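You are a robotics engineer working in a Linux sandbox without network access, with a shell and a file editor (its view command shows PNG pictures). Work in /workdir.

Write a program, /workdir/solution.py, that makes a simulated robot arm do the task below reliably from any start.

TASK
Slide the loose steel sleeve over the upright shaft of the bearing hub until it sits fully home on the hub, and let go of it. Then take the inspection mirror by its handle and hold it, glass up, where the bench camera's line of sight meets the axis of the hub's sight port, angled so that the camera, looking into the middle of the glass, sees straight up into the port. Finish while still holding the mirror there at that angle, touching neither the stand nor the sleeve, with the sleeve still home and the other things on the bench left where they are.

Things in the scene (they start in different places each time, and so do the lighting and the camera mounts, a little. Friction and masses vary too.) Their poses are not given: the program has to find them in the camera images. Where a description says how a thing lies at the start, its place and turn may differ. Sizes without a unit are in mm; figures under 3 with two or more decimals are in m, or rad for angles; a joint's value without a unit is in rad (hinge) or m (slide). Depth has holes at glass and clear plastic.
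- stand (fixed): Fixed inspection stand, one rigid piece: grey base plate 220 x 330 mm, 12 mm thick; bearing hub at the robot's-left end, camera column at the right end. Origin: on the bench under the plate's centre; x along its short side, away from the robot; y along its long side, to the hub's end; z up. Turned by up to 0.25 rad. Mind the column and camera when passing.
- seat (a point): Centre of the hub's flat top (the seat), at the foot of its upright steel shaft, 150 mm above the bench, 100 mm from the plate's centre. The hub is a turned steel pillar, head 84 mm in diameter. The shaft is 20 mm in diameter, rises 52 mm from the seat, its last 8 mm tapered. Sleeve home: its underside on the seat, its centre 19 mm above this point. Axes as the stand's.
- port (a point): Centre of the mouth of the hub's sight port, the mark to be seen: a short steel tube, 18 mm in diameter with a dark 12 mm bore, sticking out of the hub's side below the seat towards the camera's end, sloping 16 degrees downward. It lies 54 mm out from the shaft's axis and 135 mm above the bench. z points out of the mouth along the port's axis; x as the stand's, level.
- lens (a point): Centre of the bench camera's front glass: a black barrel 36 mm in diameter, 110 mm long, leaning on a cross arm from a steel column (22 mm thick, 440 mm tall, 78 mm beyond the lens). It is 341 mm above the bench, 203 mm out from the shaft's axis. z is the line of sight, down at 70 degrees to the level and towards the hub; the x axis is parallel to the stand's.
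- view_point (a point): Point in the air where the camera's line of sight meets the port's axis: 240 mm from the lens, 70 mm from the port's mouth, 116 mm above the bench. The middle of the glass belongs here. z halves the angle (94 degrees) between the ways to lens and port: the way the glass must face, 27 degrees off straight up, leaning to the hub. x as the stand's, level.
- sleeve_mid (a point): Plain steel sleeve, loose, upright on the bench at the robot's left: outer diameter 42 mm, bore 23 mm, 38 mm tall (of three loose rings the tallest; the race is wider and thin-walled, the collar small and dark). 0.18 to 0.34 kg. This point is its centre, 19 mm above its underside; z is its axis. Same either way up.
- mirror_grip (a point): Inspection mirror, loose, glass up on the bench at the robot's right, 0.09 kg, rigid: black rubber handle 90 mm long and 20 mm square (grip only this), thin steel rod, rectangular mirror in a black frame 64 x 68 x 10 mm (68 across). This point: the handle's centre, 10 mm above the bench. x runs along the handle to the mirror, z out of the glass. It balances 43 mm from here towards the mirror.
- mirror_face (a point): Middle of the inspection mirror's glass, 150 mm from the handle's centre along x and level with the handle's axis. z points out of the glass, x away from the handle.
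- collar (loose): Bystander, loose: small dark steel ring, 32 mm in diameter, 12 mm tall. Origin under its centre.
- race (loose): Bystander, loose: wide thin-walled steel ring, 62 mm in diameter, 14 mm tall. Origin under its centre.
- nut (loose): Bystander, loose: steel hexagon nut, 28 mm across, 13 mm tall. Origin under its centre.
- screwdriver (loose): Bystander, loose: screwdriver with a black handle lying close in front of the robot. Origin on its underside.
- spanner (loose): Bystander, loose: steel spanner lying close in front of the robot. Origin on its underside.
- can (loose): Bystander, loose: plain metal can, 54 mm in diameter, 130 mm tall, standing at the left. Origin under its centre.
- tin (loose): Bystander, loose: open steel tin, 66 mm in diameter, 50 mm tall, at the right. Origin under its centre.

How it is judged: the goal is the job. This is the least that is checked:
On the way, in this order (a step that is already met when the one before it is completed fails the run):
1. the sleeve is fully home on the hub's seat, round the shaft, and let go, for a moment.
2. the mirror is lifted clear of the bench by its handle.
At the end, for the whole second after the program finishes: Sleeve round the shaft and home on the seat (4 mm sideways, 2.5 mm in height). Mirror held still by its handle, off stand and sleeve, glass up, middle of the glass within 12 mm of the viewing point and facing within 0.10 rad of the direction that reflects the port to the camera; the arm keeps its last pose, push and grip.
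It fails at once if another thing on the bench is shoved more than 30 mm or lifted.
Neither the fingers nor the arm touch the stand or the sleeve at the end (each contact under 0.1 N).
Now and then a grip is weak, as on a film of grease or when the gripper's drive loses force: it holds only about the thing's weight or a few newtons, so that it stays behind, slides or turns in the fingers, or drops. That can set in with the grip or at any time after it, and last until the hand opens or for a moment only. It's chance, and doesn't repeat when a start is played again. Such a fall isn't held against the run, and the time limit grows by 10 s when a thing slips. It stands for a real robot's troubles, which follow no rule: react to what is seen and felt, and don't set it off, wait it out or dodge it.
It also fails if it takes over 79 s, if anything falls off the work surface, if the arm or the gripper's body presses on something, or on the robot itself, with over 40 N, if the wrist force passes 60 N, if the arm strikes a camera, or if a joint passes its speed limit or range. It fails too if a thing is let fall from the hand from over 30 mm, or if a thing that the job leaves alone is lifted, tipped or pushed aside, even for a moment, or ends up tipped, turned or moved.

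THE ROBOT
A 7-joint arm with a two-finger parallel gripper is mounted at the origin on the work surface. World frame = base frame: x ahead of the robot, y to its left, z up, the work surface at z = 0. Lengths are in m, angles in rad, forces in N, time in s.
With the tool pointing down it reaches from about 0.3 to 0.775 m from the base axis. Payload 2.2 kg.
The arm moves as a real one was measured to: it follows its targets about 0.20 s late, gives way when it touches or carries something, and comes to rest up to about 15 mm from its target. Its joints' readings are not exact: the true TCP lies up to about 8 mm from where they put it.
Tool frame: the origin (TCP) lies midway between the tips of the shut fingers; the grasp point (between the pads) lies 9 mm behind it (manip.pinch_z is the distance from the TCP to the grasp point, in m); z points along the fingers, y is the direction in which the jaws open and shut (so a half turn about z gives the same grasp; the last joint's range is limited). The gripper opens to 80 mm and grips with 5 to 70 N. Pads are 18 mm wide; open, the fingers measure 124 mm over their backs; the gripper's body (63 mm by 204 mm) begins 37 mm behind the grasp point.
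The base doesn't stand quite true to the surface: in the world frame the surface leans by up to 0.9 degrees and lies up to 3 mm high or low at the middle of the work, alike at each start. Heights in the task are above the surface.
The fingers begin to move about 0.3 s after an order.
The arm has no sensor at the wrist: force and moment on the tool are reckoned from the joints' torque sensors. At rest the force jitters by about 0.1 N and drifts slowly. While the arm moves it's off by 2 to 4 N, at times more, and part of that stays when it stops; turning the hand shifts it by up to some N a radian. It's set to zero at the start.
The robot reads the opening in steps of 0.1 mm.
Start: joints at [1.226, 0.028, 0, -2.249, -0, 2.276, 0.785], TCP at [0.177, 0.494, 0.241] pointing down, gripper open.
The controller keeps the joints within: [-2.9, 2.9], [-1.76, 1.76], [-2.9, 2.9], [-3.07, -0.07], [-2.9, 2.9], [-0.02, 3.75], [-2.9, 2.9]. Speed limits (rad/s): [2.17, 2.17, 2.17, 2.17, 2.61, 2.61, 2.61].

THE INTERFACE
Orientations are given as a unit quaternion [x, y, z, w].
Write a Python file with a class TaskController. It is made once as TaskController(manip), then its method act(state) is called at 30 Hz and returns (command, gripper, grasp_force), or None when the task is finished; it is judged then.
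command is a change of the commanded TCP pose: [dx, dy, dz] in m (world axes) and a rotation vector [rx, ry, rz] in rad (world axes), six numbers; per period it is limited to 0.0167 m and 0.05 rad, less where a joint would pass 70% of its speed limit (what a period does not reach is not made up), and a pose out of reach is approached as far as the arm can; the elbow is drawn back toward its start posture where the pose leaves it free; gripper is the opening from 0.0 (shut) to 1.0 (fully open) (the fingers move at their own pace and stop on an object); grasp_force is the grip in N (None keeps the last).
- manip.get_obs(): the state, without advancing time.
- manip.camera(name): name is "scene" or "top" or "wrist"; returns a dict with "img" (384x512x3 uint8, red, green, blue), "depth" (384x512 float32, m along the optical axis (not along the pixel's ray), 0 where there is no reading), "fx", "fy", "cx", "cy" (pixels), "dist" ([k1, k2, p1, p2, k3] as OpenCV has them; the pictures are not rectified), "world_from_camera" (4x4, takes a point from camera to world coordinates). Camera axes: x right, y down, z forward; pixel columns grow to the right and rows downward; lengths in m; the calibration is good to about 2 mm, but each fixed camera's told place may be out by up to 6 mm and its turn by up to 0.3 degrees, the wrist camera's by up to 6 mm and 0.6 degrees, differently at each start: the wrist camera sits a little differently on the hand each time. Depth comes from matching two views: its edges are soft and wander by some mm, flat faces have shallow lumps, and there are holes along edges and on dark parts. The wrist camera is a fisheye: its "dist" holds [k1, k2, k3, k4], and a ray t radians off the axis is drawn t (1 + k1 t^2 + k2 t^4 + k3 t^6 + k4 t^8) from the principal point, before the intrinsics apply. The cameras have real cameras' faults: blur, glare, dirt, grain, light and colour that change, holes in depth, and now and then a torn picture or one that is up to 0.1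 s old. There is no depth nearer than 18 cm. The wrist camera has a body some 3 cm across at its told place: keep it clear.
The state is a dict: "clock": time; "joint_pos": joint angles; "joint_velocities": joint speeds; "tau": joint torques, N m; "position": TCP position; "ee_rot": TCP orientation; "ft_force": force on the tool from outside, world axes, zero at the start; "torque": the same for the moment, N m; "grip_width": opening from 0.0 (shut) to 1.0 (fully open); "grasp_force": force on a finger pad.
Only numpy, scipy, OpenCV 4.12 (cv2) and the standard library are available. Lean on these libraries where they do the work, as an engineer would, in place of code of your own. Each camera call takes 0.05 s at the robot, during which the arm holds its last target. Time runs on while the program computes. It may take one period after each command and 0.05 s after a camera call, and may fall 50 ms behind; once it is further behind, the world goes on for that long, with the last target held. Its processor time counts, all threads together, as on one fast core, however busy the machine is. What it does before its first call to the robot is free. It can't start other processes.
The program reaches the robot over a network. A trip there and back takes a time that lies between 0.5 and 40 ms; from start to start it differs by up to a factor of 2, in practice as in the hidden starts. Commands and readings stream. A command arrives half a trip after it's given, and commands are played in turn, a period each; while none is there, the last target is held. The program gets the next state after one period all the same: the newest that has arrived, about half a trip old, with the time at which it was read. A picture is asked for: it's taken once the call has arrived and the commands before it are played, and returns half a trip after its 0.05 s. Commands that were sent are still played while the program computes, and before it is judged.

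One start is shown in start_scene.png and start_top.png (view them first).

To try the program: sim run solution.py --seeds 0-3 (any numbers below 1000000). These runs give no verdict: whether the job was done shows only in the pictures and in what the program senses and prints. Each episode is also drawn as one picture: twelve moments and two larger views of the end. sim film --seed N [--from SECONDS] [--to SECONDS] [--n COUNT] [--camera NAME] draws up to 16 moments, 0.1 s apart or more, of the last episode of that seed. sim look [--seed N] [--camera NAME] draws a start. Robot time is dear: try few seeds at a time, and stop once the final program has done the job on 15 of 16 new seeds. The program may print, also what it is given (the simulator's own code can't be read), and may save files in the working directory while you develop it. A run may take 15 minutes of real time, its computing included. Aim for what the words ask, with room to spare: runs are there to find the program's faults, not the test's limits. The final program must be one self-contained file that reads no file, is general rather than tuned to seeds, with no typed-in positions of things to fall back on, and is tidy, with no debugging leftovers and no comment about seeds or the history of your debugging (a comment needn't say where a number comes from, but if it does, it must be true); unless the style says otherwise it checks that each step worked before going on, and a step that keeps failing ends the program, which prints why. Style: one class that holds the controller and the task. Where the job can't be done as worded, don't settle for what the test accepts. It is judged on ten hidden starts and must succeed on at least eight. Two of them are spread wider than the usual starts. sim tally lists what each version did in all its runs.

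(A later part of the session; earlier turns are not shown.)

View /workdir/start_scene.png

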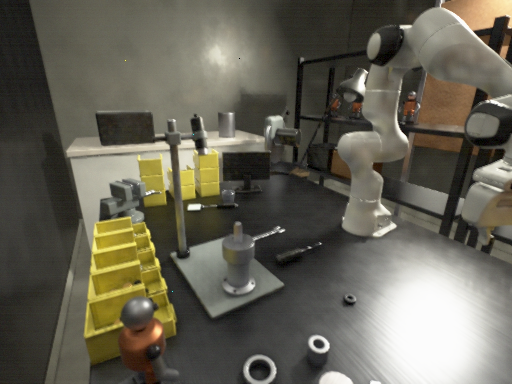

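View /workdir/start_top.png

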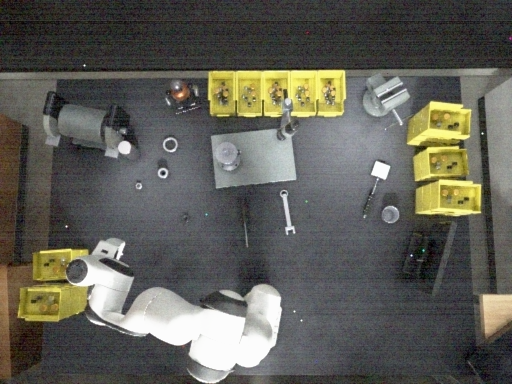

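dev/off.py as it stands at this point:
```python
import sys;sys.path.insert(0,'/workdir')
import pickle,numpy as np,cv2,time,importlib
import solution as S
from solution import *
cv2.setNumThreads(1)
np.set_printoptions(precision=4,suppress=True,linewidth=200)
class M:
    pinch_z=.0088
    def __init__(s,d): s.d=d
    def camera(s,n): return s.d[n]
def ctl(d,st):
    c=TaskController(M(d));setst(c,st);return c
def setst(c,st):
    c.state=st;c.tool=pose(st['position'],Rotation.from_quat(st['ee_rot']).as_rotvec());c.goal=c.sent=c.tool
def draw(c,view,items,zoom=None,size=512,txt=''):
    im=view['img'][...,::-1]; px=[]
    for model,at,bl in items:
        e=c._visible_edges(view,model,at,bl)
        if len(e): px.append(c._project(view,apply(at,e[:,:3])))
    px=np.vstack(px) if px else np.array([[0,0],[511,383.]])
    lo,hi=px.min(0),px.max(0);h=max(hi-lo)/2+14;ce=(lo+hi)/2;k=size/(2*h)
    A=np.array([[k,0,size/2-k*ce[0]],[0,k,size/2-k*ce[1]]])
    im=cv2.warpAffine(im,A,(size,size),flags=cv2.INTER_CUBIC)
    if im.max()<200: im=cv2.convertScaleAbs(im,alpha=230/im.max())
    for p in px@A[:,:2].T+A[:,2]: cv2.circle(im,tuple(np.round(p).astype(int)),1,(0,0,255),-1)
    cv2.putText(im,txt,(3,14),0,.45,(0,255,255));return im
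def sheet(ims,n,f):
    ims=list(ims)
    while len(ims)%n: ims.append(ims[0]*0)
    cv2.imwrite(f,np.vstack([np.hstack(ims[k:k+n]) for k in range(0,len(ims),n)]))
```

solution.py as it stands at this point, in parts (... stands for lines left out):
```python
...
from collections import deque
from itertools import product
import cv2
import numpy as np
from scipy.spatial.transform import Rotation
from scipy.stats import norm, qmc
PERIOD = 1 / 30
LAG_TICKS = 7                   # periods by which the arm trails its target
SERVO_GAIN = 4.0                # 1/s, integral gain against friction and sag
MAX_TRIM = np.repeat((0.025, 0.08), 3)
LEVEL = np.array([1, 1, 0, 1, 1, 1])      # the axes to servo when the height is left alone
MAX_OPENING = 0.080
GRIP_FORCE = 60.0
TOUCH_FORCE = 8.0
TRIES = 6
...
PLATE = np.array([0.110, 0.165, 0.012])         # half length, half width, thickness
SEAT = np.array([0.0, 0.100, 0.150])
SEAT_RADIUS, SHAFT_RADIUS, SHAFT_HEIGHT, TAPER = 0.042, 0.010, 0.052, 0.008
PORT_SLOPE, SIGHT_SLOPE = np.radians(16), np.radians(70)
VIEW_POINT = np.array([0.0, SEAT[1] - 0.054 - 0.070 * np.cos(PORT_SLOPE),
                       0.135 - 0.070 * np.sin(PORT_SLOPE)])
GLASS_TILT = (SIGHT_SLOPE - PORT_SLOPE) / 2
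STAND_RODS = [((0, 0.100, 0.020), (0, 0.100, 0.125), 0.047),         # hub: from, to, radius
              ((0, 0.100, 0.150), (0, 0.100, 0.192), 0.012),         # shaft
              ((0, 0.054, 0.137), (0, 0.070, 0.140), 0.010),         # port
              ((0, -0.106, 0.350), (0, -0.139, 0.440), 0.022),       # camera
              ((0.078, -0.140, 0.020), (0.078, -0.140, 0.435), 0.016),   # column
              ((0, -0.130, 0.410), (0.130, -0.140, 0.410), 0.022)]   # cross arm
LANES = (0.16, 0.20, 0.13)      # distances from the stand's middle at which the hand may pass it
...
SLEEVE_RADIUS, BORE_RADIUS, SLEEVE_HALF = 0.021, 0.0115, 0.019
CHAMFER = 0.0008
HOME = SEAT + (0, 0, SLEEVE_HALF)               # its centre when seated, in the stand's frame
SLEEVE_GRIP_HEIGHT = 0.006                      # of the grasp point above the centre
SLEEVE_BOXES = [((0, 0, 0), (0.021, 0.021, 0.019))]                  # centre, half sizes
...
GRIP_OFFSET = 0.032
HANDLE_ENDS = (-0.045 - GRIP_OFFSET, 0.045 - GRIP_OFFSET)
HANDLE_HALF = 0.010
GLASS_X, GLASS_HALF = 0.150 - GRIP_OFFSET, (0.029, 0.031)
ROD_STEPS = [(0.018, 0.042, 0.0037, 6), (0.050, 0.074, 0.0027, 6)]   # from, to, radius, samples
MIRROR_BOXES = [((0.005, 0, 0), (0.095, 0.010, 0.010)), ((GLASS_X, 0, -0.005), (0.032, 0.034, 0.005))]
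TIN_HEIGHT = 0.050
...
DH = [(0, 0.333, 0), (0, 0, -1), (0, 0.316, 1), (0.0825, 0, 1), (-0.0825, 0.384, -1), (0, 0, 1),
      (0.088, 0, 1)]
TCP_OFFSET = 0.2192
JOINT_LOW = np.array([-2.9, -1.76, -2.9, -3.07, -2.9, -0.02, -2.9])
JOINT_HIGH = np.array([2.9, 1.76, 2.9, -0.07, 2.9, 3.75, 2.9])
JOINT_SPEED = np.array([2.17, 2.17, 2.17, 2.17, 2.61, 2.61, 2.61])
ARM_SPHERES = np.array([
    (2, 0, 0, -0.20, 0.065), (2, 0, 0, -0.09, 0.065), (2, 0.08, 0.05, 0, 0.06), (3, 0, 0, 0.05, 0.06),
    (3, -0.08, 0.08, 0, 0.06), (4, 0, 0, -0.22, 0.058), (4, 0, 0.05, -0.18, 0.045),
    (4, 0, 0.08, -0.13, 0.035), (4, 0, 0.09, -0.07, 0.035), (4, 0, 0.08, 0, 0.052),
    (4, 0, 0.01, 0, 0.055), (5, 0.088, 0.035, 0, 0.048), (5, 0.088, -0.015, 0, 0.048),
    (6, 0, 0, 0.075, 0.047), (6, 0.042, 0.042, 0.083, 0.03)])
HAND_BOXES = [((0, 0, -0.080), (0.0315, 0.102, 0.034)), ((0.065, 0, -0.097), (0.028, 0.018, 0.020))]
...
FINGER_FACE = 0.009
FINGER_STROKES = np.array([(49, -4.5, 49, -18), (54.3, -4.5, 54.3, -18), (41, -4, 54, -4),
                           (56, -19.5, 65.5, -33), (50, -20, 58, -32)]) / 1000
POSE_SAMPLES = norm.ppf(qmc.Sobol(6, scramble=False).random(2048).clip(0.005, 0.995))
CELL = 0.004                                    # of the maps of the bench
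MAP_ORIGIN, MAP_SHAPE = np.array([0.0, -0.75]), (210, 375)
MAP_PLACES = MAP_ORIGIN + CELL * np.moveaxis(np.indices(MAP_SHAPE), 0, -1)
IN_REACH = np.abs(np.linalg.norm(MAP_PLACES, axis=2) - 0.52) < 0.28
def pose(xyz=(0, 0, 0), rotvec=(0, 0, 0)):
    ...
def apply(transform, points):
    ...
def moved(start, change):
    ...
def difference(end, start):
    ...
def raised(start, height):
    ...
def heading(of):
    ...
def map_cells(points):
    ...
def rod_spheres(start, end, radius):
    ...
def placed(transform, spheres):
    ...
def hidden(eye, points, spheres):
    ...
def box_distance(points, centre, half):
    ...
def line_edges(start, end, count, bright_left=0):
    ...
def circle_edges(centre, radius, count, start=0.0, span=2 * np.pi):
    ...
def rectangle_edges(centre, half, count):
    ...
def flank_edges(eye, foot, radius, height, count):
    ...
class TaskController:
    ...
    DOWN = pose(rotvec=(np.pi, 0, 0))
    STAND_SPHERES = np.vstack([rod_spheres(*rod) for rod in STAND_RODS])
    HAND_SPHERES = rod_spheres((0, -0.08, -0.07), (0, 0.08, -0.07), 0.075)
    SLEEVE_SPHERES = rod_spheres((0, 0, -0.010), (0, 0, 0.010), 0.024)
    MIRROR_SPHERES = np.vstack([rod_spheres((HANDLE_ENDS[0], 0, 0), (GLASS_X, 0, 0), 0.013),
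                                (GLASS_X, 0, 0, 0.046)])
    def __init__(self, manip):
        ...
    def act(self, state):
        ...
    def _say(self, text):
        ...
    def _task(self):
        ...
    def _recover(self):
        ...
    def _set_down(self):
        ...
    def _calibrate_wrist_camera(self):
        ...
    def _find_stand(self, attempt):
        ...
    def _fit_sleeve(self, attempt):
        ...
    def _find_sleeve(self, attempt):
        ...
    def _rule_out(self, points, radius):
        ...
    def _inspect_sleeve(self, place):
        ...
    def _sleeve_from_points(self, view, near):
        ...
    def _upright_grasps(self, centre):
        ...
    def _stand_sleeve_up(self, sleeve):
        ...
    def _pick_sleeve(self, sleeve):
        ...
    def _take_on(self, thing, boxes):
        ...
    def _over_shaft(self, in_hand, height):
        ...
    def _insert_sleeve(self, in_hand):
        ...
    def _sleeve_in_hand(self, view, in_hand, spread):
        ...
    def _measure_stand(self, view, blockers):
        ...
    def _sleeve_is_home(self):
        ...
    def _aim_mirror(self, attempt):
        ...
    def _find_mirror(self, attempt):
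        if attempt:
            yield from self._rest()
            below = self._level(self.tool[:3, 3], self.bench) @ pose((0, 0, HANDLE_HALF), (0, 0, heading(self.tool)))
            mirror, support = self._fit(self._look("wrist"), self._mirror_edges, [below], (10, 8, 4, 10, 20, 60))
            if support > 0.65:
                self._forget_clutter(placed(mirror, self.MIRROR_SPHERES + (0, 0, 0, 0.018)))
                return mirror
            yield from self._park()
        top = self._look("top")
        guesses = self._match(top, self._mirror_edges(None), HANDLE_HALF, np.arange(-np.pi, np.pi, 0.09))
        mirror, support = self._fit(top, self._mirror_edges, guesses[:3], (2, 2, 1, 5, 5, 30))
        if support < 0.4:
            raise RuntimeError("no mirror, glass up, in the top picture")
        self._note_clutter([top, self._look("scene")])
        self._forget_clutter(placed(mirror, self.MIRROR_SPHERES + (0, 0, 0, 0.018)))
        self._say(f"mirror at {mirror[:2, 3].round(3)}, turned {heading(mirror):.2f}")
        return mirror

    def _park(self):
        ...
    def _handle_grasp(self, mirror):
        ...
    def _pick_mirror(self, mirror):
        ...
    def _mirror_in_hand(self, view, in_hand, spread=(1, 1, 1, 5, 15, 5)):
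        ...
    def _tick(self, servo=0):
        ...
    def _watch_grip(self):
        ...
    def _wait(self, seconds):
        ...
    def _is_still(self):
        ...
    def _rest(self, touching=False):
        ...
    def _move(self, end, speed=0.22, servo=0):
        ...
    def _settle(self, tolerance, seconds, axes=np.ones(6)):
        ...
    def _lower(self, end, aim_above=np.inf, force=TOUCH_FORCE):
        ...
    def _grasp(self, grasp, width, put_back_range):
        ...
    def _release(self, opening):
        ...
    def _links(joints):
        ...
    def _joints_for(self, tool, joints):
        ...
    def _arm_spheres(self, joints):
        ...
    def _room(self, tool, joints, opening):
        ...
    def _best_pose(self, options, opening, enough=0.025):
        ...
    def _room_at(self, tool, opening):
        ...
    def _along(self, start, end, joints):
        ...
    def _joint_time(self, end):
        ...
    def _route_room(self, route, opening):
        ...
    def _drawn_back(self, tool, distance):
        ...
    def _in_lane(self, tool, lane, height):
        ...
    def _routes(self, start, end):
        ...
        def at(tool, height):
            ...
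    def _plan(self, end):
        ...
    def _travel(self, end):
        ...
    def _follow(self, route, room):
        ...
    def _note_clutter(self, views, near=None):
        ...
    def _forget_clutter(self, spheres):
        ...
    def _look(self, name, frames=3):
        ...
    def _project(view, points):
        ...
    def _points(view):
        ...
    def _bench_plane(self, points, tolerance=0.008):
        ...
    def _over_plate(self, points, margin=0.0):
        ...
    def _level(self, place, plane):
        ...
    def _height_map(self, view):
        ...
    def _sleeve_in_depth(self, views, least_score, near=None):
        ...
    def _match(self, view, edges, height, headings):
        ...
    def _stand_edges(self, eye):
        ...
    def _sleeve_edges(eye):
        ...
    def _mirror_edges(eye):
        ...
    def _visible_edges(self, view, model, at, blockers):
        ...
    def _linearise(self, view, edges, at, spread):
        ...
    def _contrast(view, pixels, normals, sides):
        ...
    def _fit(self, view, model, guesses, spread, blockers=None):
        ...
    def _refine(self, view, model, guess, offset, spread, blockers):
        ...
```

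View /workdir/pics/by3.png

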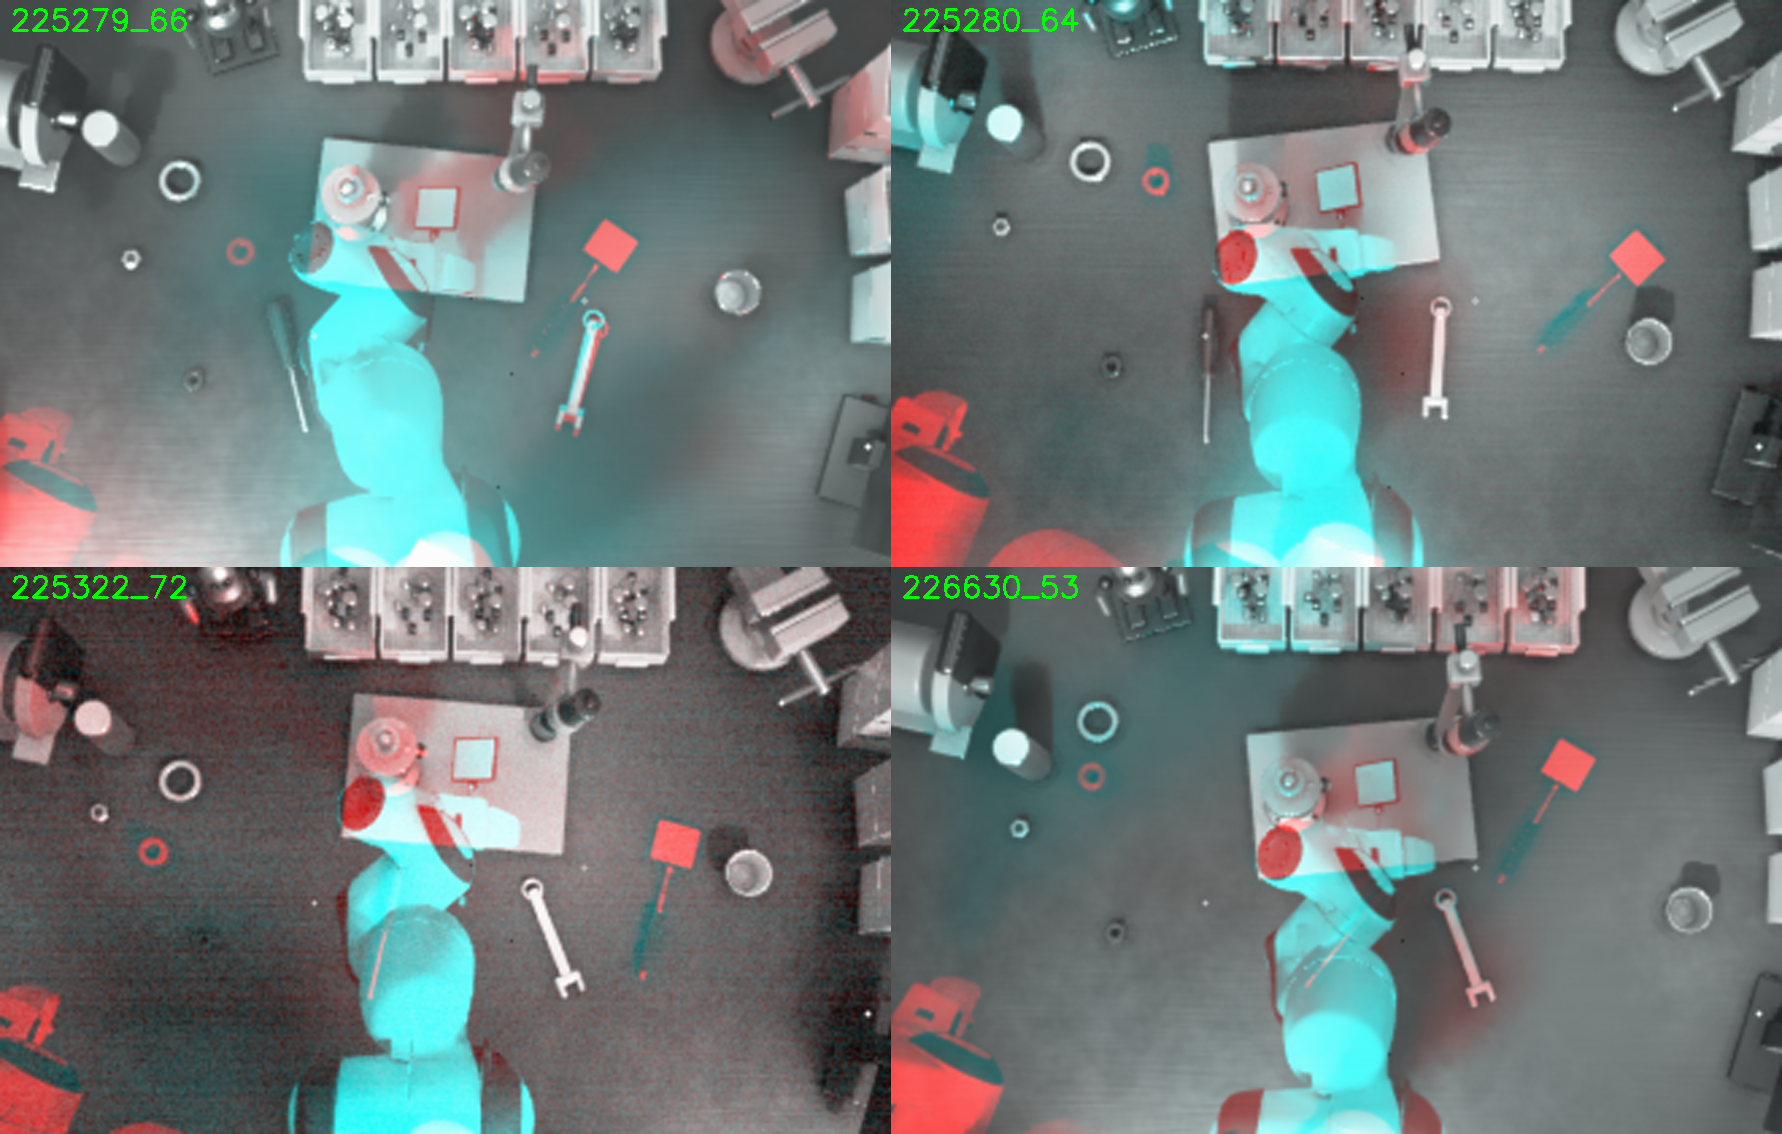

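```bash
cd /workdir/dev; cat > t10.py <<'E'
from off import *
import glob
tiles=[]
for fn in sorted(glob.glob('../data/old/run_*.pkl')+glob.glob('../data/run_*.pkl')):
    d=pickle.load(open(fn,'rb'));c=ctl({},d['L'][0])
    F=[f for f in d['F'] if f['model']=='_mirror_edges']
    tops=[f for f in F if f['view']['name']=='top']; f=tops[0]; m=f['r'][0]; v=f['view']
    g=np.mgrid[0.1:-0.1:-0.001,0.1:-0.1:-0.001].reshape(2,-1).T
    P=apply(m,np.c_[g,np.full(len(g),-0.006)])
    px=c._project(v,P).reshape(200,200,2).astype(np.float32)
    im=cv2.remap(v['img'][...,::-1].copy(),px[...,0],px[...,1],cv2.INTER_CUBIC)
    cv2.rectangle(im,(100-39,91),(100+39,109),(0,0,255),1)
    # fingertip height over the bench at the grasp, from the wrist fit of the mirror
    w=[f for f in F if f['view']['name']=='wrist'][0]; mi=np.linalg.inv(w['r'][0])
    L=[l for l in d['L'] if w['st']['clock']<l['clock']<w['st']['clock']+4.5]
    z=min(apply(mi,l['position'])[2]+.01 for l in L)
    cv2.putText(im,'%s z%.1f'%(fn[-13:-4],z*1e3),(2,12),0,.42,(0,255,255)); tiles.append(im)
    if '225279' in fn:
        for l in L[::3]: print('%.2f'%l['clock'],(apply(mi,l['position'])*1e3+(0,0,10)).round(1),l['ft_force'].round(1),round(l['grip_width']*80,1))
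        cv2.imwrite('../pics/b.png',np.hstack([x['view']['img'][...,::-1] for x in F if x['view']['name']=='wrist'][:2]))
sheet(tiles,8,'../pics/a.png')
a=cv2.imread('../pics/a.png');b=cv2.imread('../pics/b.png');b=cv2.resize(b,(1600,600));cv2.imwrite('../pics/a.png',np.vstack([a,b]))
d=pickle.load(open('../data/old/run_226630_53.pkl','rb'));c=ctl({},d['L'][0]);c.stand=d['stand'];c.clutter=d['clutter']
for n in ('226630_53','226907_64'):
    d=pickle.load(open(f'../data/old/run_{n}.pkl','rb'));c.stand=d['stand']
    v=[x for x in d['F'] if x['view']['name']=='top'][0]['view'];p=c._points(v);p=p[(p[:,2]>.11)&(p[:,2]<.15)&(np.hypot(p[:,0]-.6,p[:,1]-.48)<.05)]
    ce=np.median(p,0);a=np.linspace(0,6.28,40);c.clutter=np.vstack([np.c_[ce[0]+.027*np.cos(a),ce[1]+.027*np.sin(a),np.full(40,z)] for z in np.arange(.01,.135,.01)])
    r=[]
    for l in d['L'][::2]:
        setst(c,l)
        if l['position'][1]>.25: r.append((round(1e3*c._room(c.tool,l['joint_pos'],l['grip_width']*.08),1),round(l['clock'],1)))
    print(n,'can',ce,sorted(r)[:6])
E
python3 t10.py
```

View /workdir/pics/a.png

```text
20.08 [-17.7   0.   87.9] [ 6.3 -4.2  1.9] 50.0
20.18 [-17.5   0.1  87.9] [ 6.1 -4.   2.1] 50.0
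20.28 [-16.1   0.4  87.1] [ 5.6 -4.4  2.4] 50.0
20.38 [-13.3   0.4  82.1] [ 5.1 -4.3  2.5] 50.0
20.48 [-10.2   0.1  71.6] [ 6.2 -3.4  2. ] 50.0
20.58 [-7.4 -0.2 58.2] [ 6.6 -3.7  1.3] 50.0
20.68 [-4.8 -0.5 46.4] [ 5.3 -4.4  1. ] 50.0
20.78 [-2.3 -0.3 38. ] [ 5.1 -4.4  1.5] 50.0
20.88 [-0.3  0.2 30.4] [ 4.7 -5.3  2.3] 50.0
20.98 [ 0.4  0.6 21.9] [ 4.3 -4.7  2.6] 50.0
21.08 [ 0.3  0.5 13.7] [ 6.  -5.1  1.1] 50.0
21.18 [1.3 0.5 9.8] [ 3.4 -4.3 11.3] 50.0
21.28 [ 3.3  0.3 10.7] [ 5.5 -4.7  6.2] 50.0
21.38 [ 3.4  0.3 10.7] [ 5.2 -4.5  7.1] 50.0
21.48 [ 3.4  0.3 10.6] [ 5.  -4.3  8. ] 50.0
21.58 [ 3.5  0.4 10.6] [ 4.6 -4.3  8.5] 50.0
21.68 [ 3.5  0.4 10.6] [ 4.6 -4.4  9. ] 50.0
21.78 [ 3.5  0.4 10.5] [ 4.3 -4.3  9.8] 50.0
21.88 [ 3.5  0.4 10.4] [ 4.1 -4.1 10.8] 50.0
21.98 [ 3.5  0.5 10.3] [ 3.8 -3.8 11.8] 50.0
22.08 [ 3.6  0.5 10.2] [ 4.1 -3.9 12.2] 50.0
22.18 [ 3.7  0.6 10.2] [ 4.  -3.7 12.2] 50.0
22.28 [ 3.7  0.5 10.2] [ 4.2 -4.2 11.2] 49.3
22.38 [ 4.2 -0.6 10. ] [ 4.7 -4.9 11.8] 41.6
22.48 [ 4.6 -2.   9.9] [ 4.3 -5.2 11.7] 31.9
22.58 [ 4.9 -2.6  9.9] [ 4.4 -5.  11.2] 22.0
22.68 [ 5.  -2.6  9.9] [ 3.9 -4.6 12. ] 18.9
22.78 [ 5.  -2.6  9.9] [ 3.7 -4.3 12.8] 18.9
22.88 [ 5.  -2.5  9.9] [ 4.  -4.4 11.9] 18.9
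22.98 [ 5.4 -2.4 10.5] [ 4.5 -3.8  5.6] 18.9
23.08 [ 5.8 -1.7 12.2] [ 5.8 -4.  -0.9] 18.9
23.18 [ 6.3 -0.8 17. ] [ 5.4 -4.8 -1.4] 18.9
23.28 [ 7.5  0.3 24.8] [ 4.8 -3.4  0.1] 18.9
23.38 [ 8.1  0.9 31.3] [ 4.7 -4.2  1. ] 18.9
23.48 [ 7.5  1.1 34.4] [ 4.7 -3.8  0.7] 18.9
23.58 [ 6.5  1.  34.9] [ 4.6 -4.1  0.1] 18.9
23.68 [ 5.5  0.9 34.5] [ 4.5 -4.4 -0. ] 18.9
23.78 [ 5.   0.8 34.2] [ 4.8 -4.7  0.1] 18.9
24.06 [ 4.9  0.9 34.2] [ 4.8 -5.   0.1] 18.9
24.16 [ 4.9  0.9 34.4] [ 4.5 -5.2 -0.2] 18.9
24.26 [ 5.1  1.3 37.2] [ 4.5 -5.1 -1.7] 18.9
24.36 [ 6.4  2.5 47.2] [ 3.5 -4.2 -2.8] 18.9
226630_53 can [0.5871 0.4608 0.1347] [(np.float64(12.8), 9.2), (np.float64(13.3), 9.1), (np.float64(13.8), 9.0), (np.float64(14.2), 9.0), (np.float64(14.6), 8.9), (np.float64(14.7), 8.8)]
226907_64 can [0.5869 0.4602 0.138 ] [(np.float64(-17.9), 28.7), (np.float64(-17.7), 29.0), (np.float64(-17.6), 28.7), (np.float64(-17.3), 28.6), (np.float64(-17.2), 29.1), (np.float64(-16.7), 28.8)]
```

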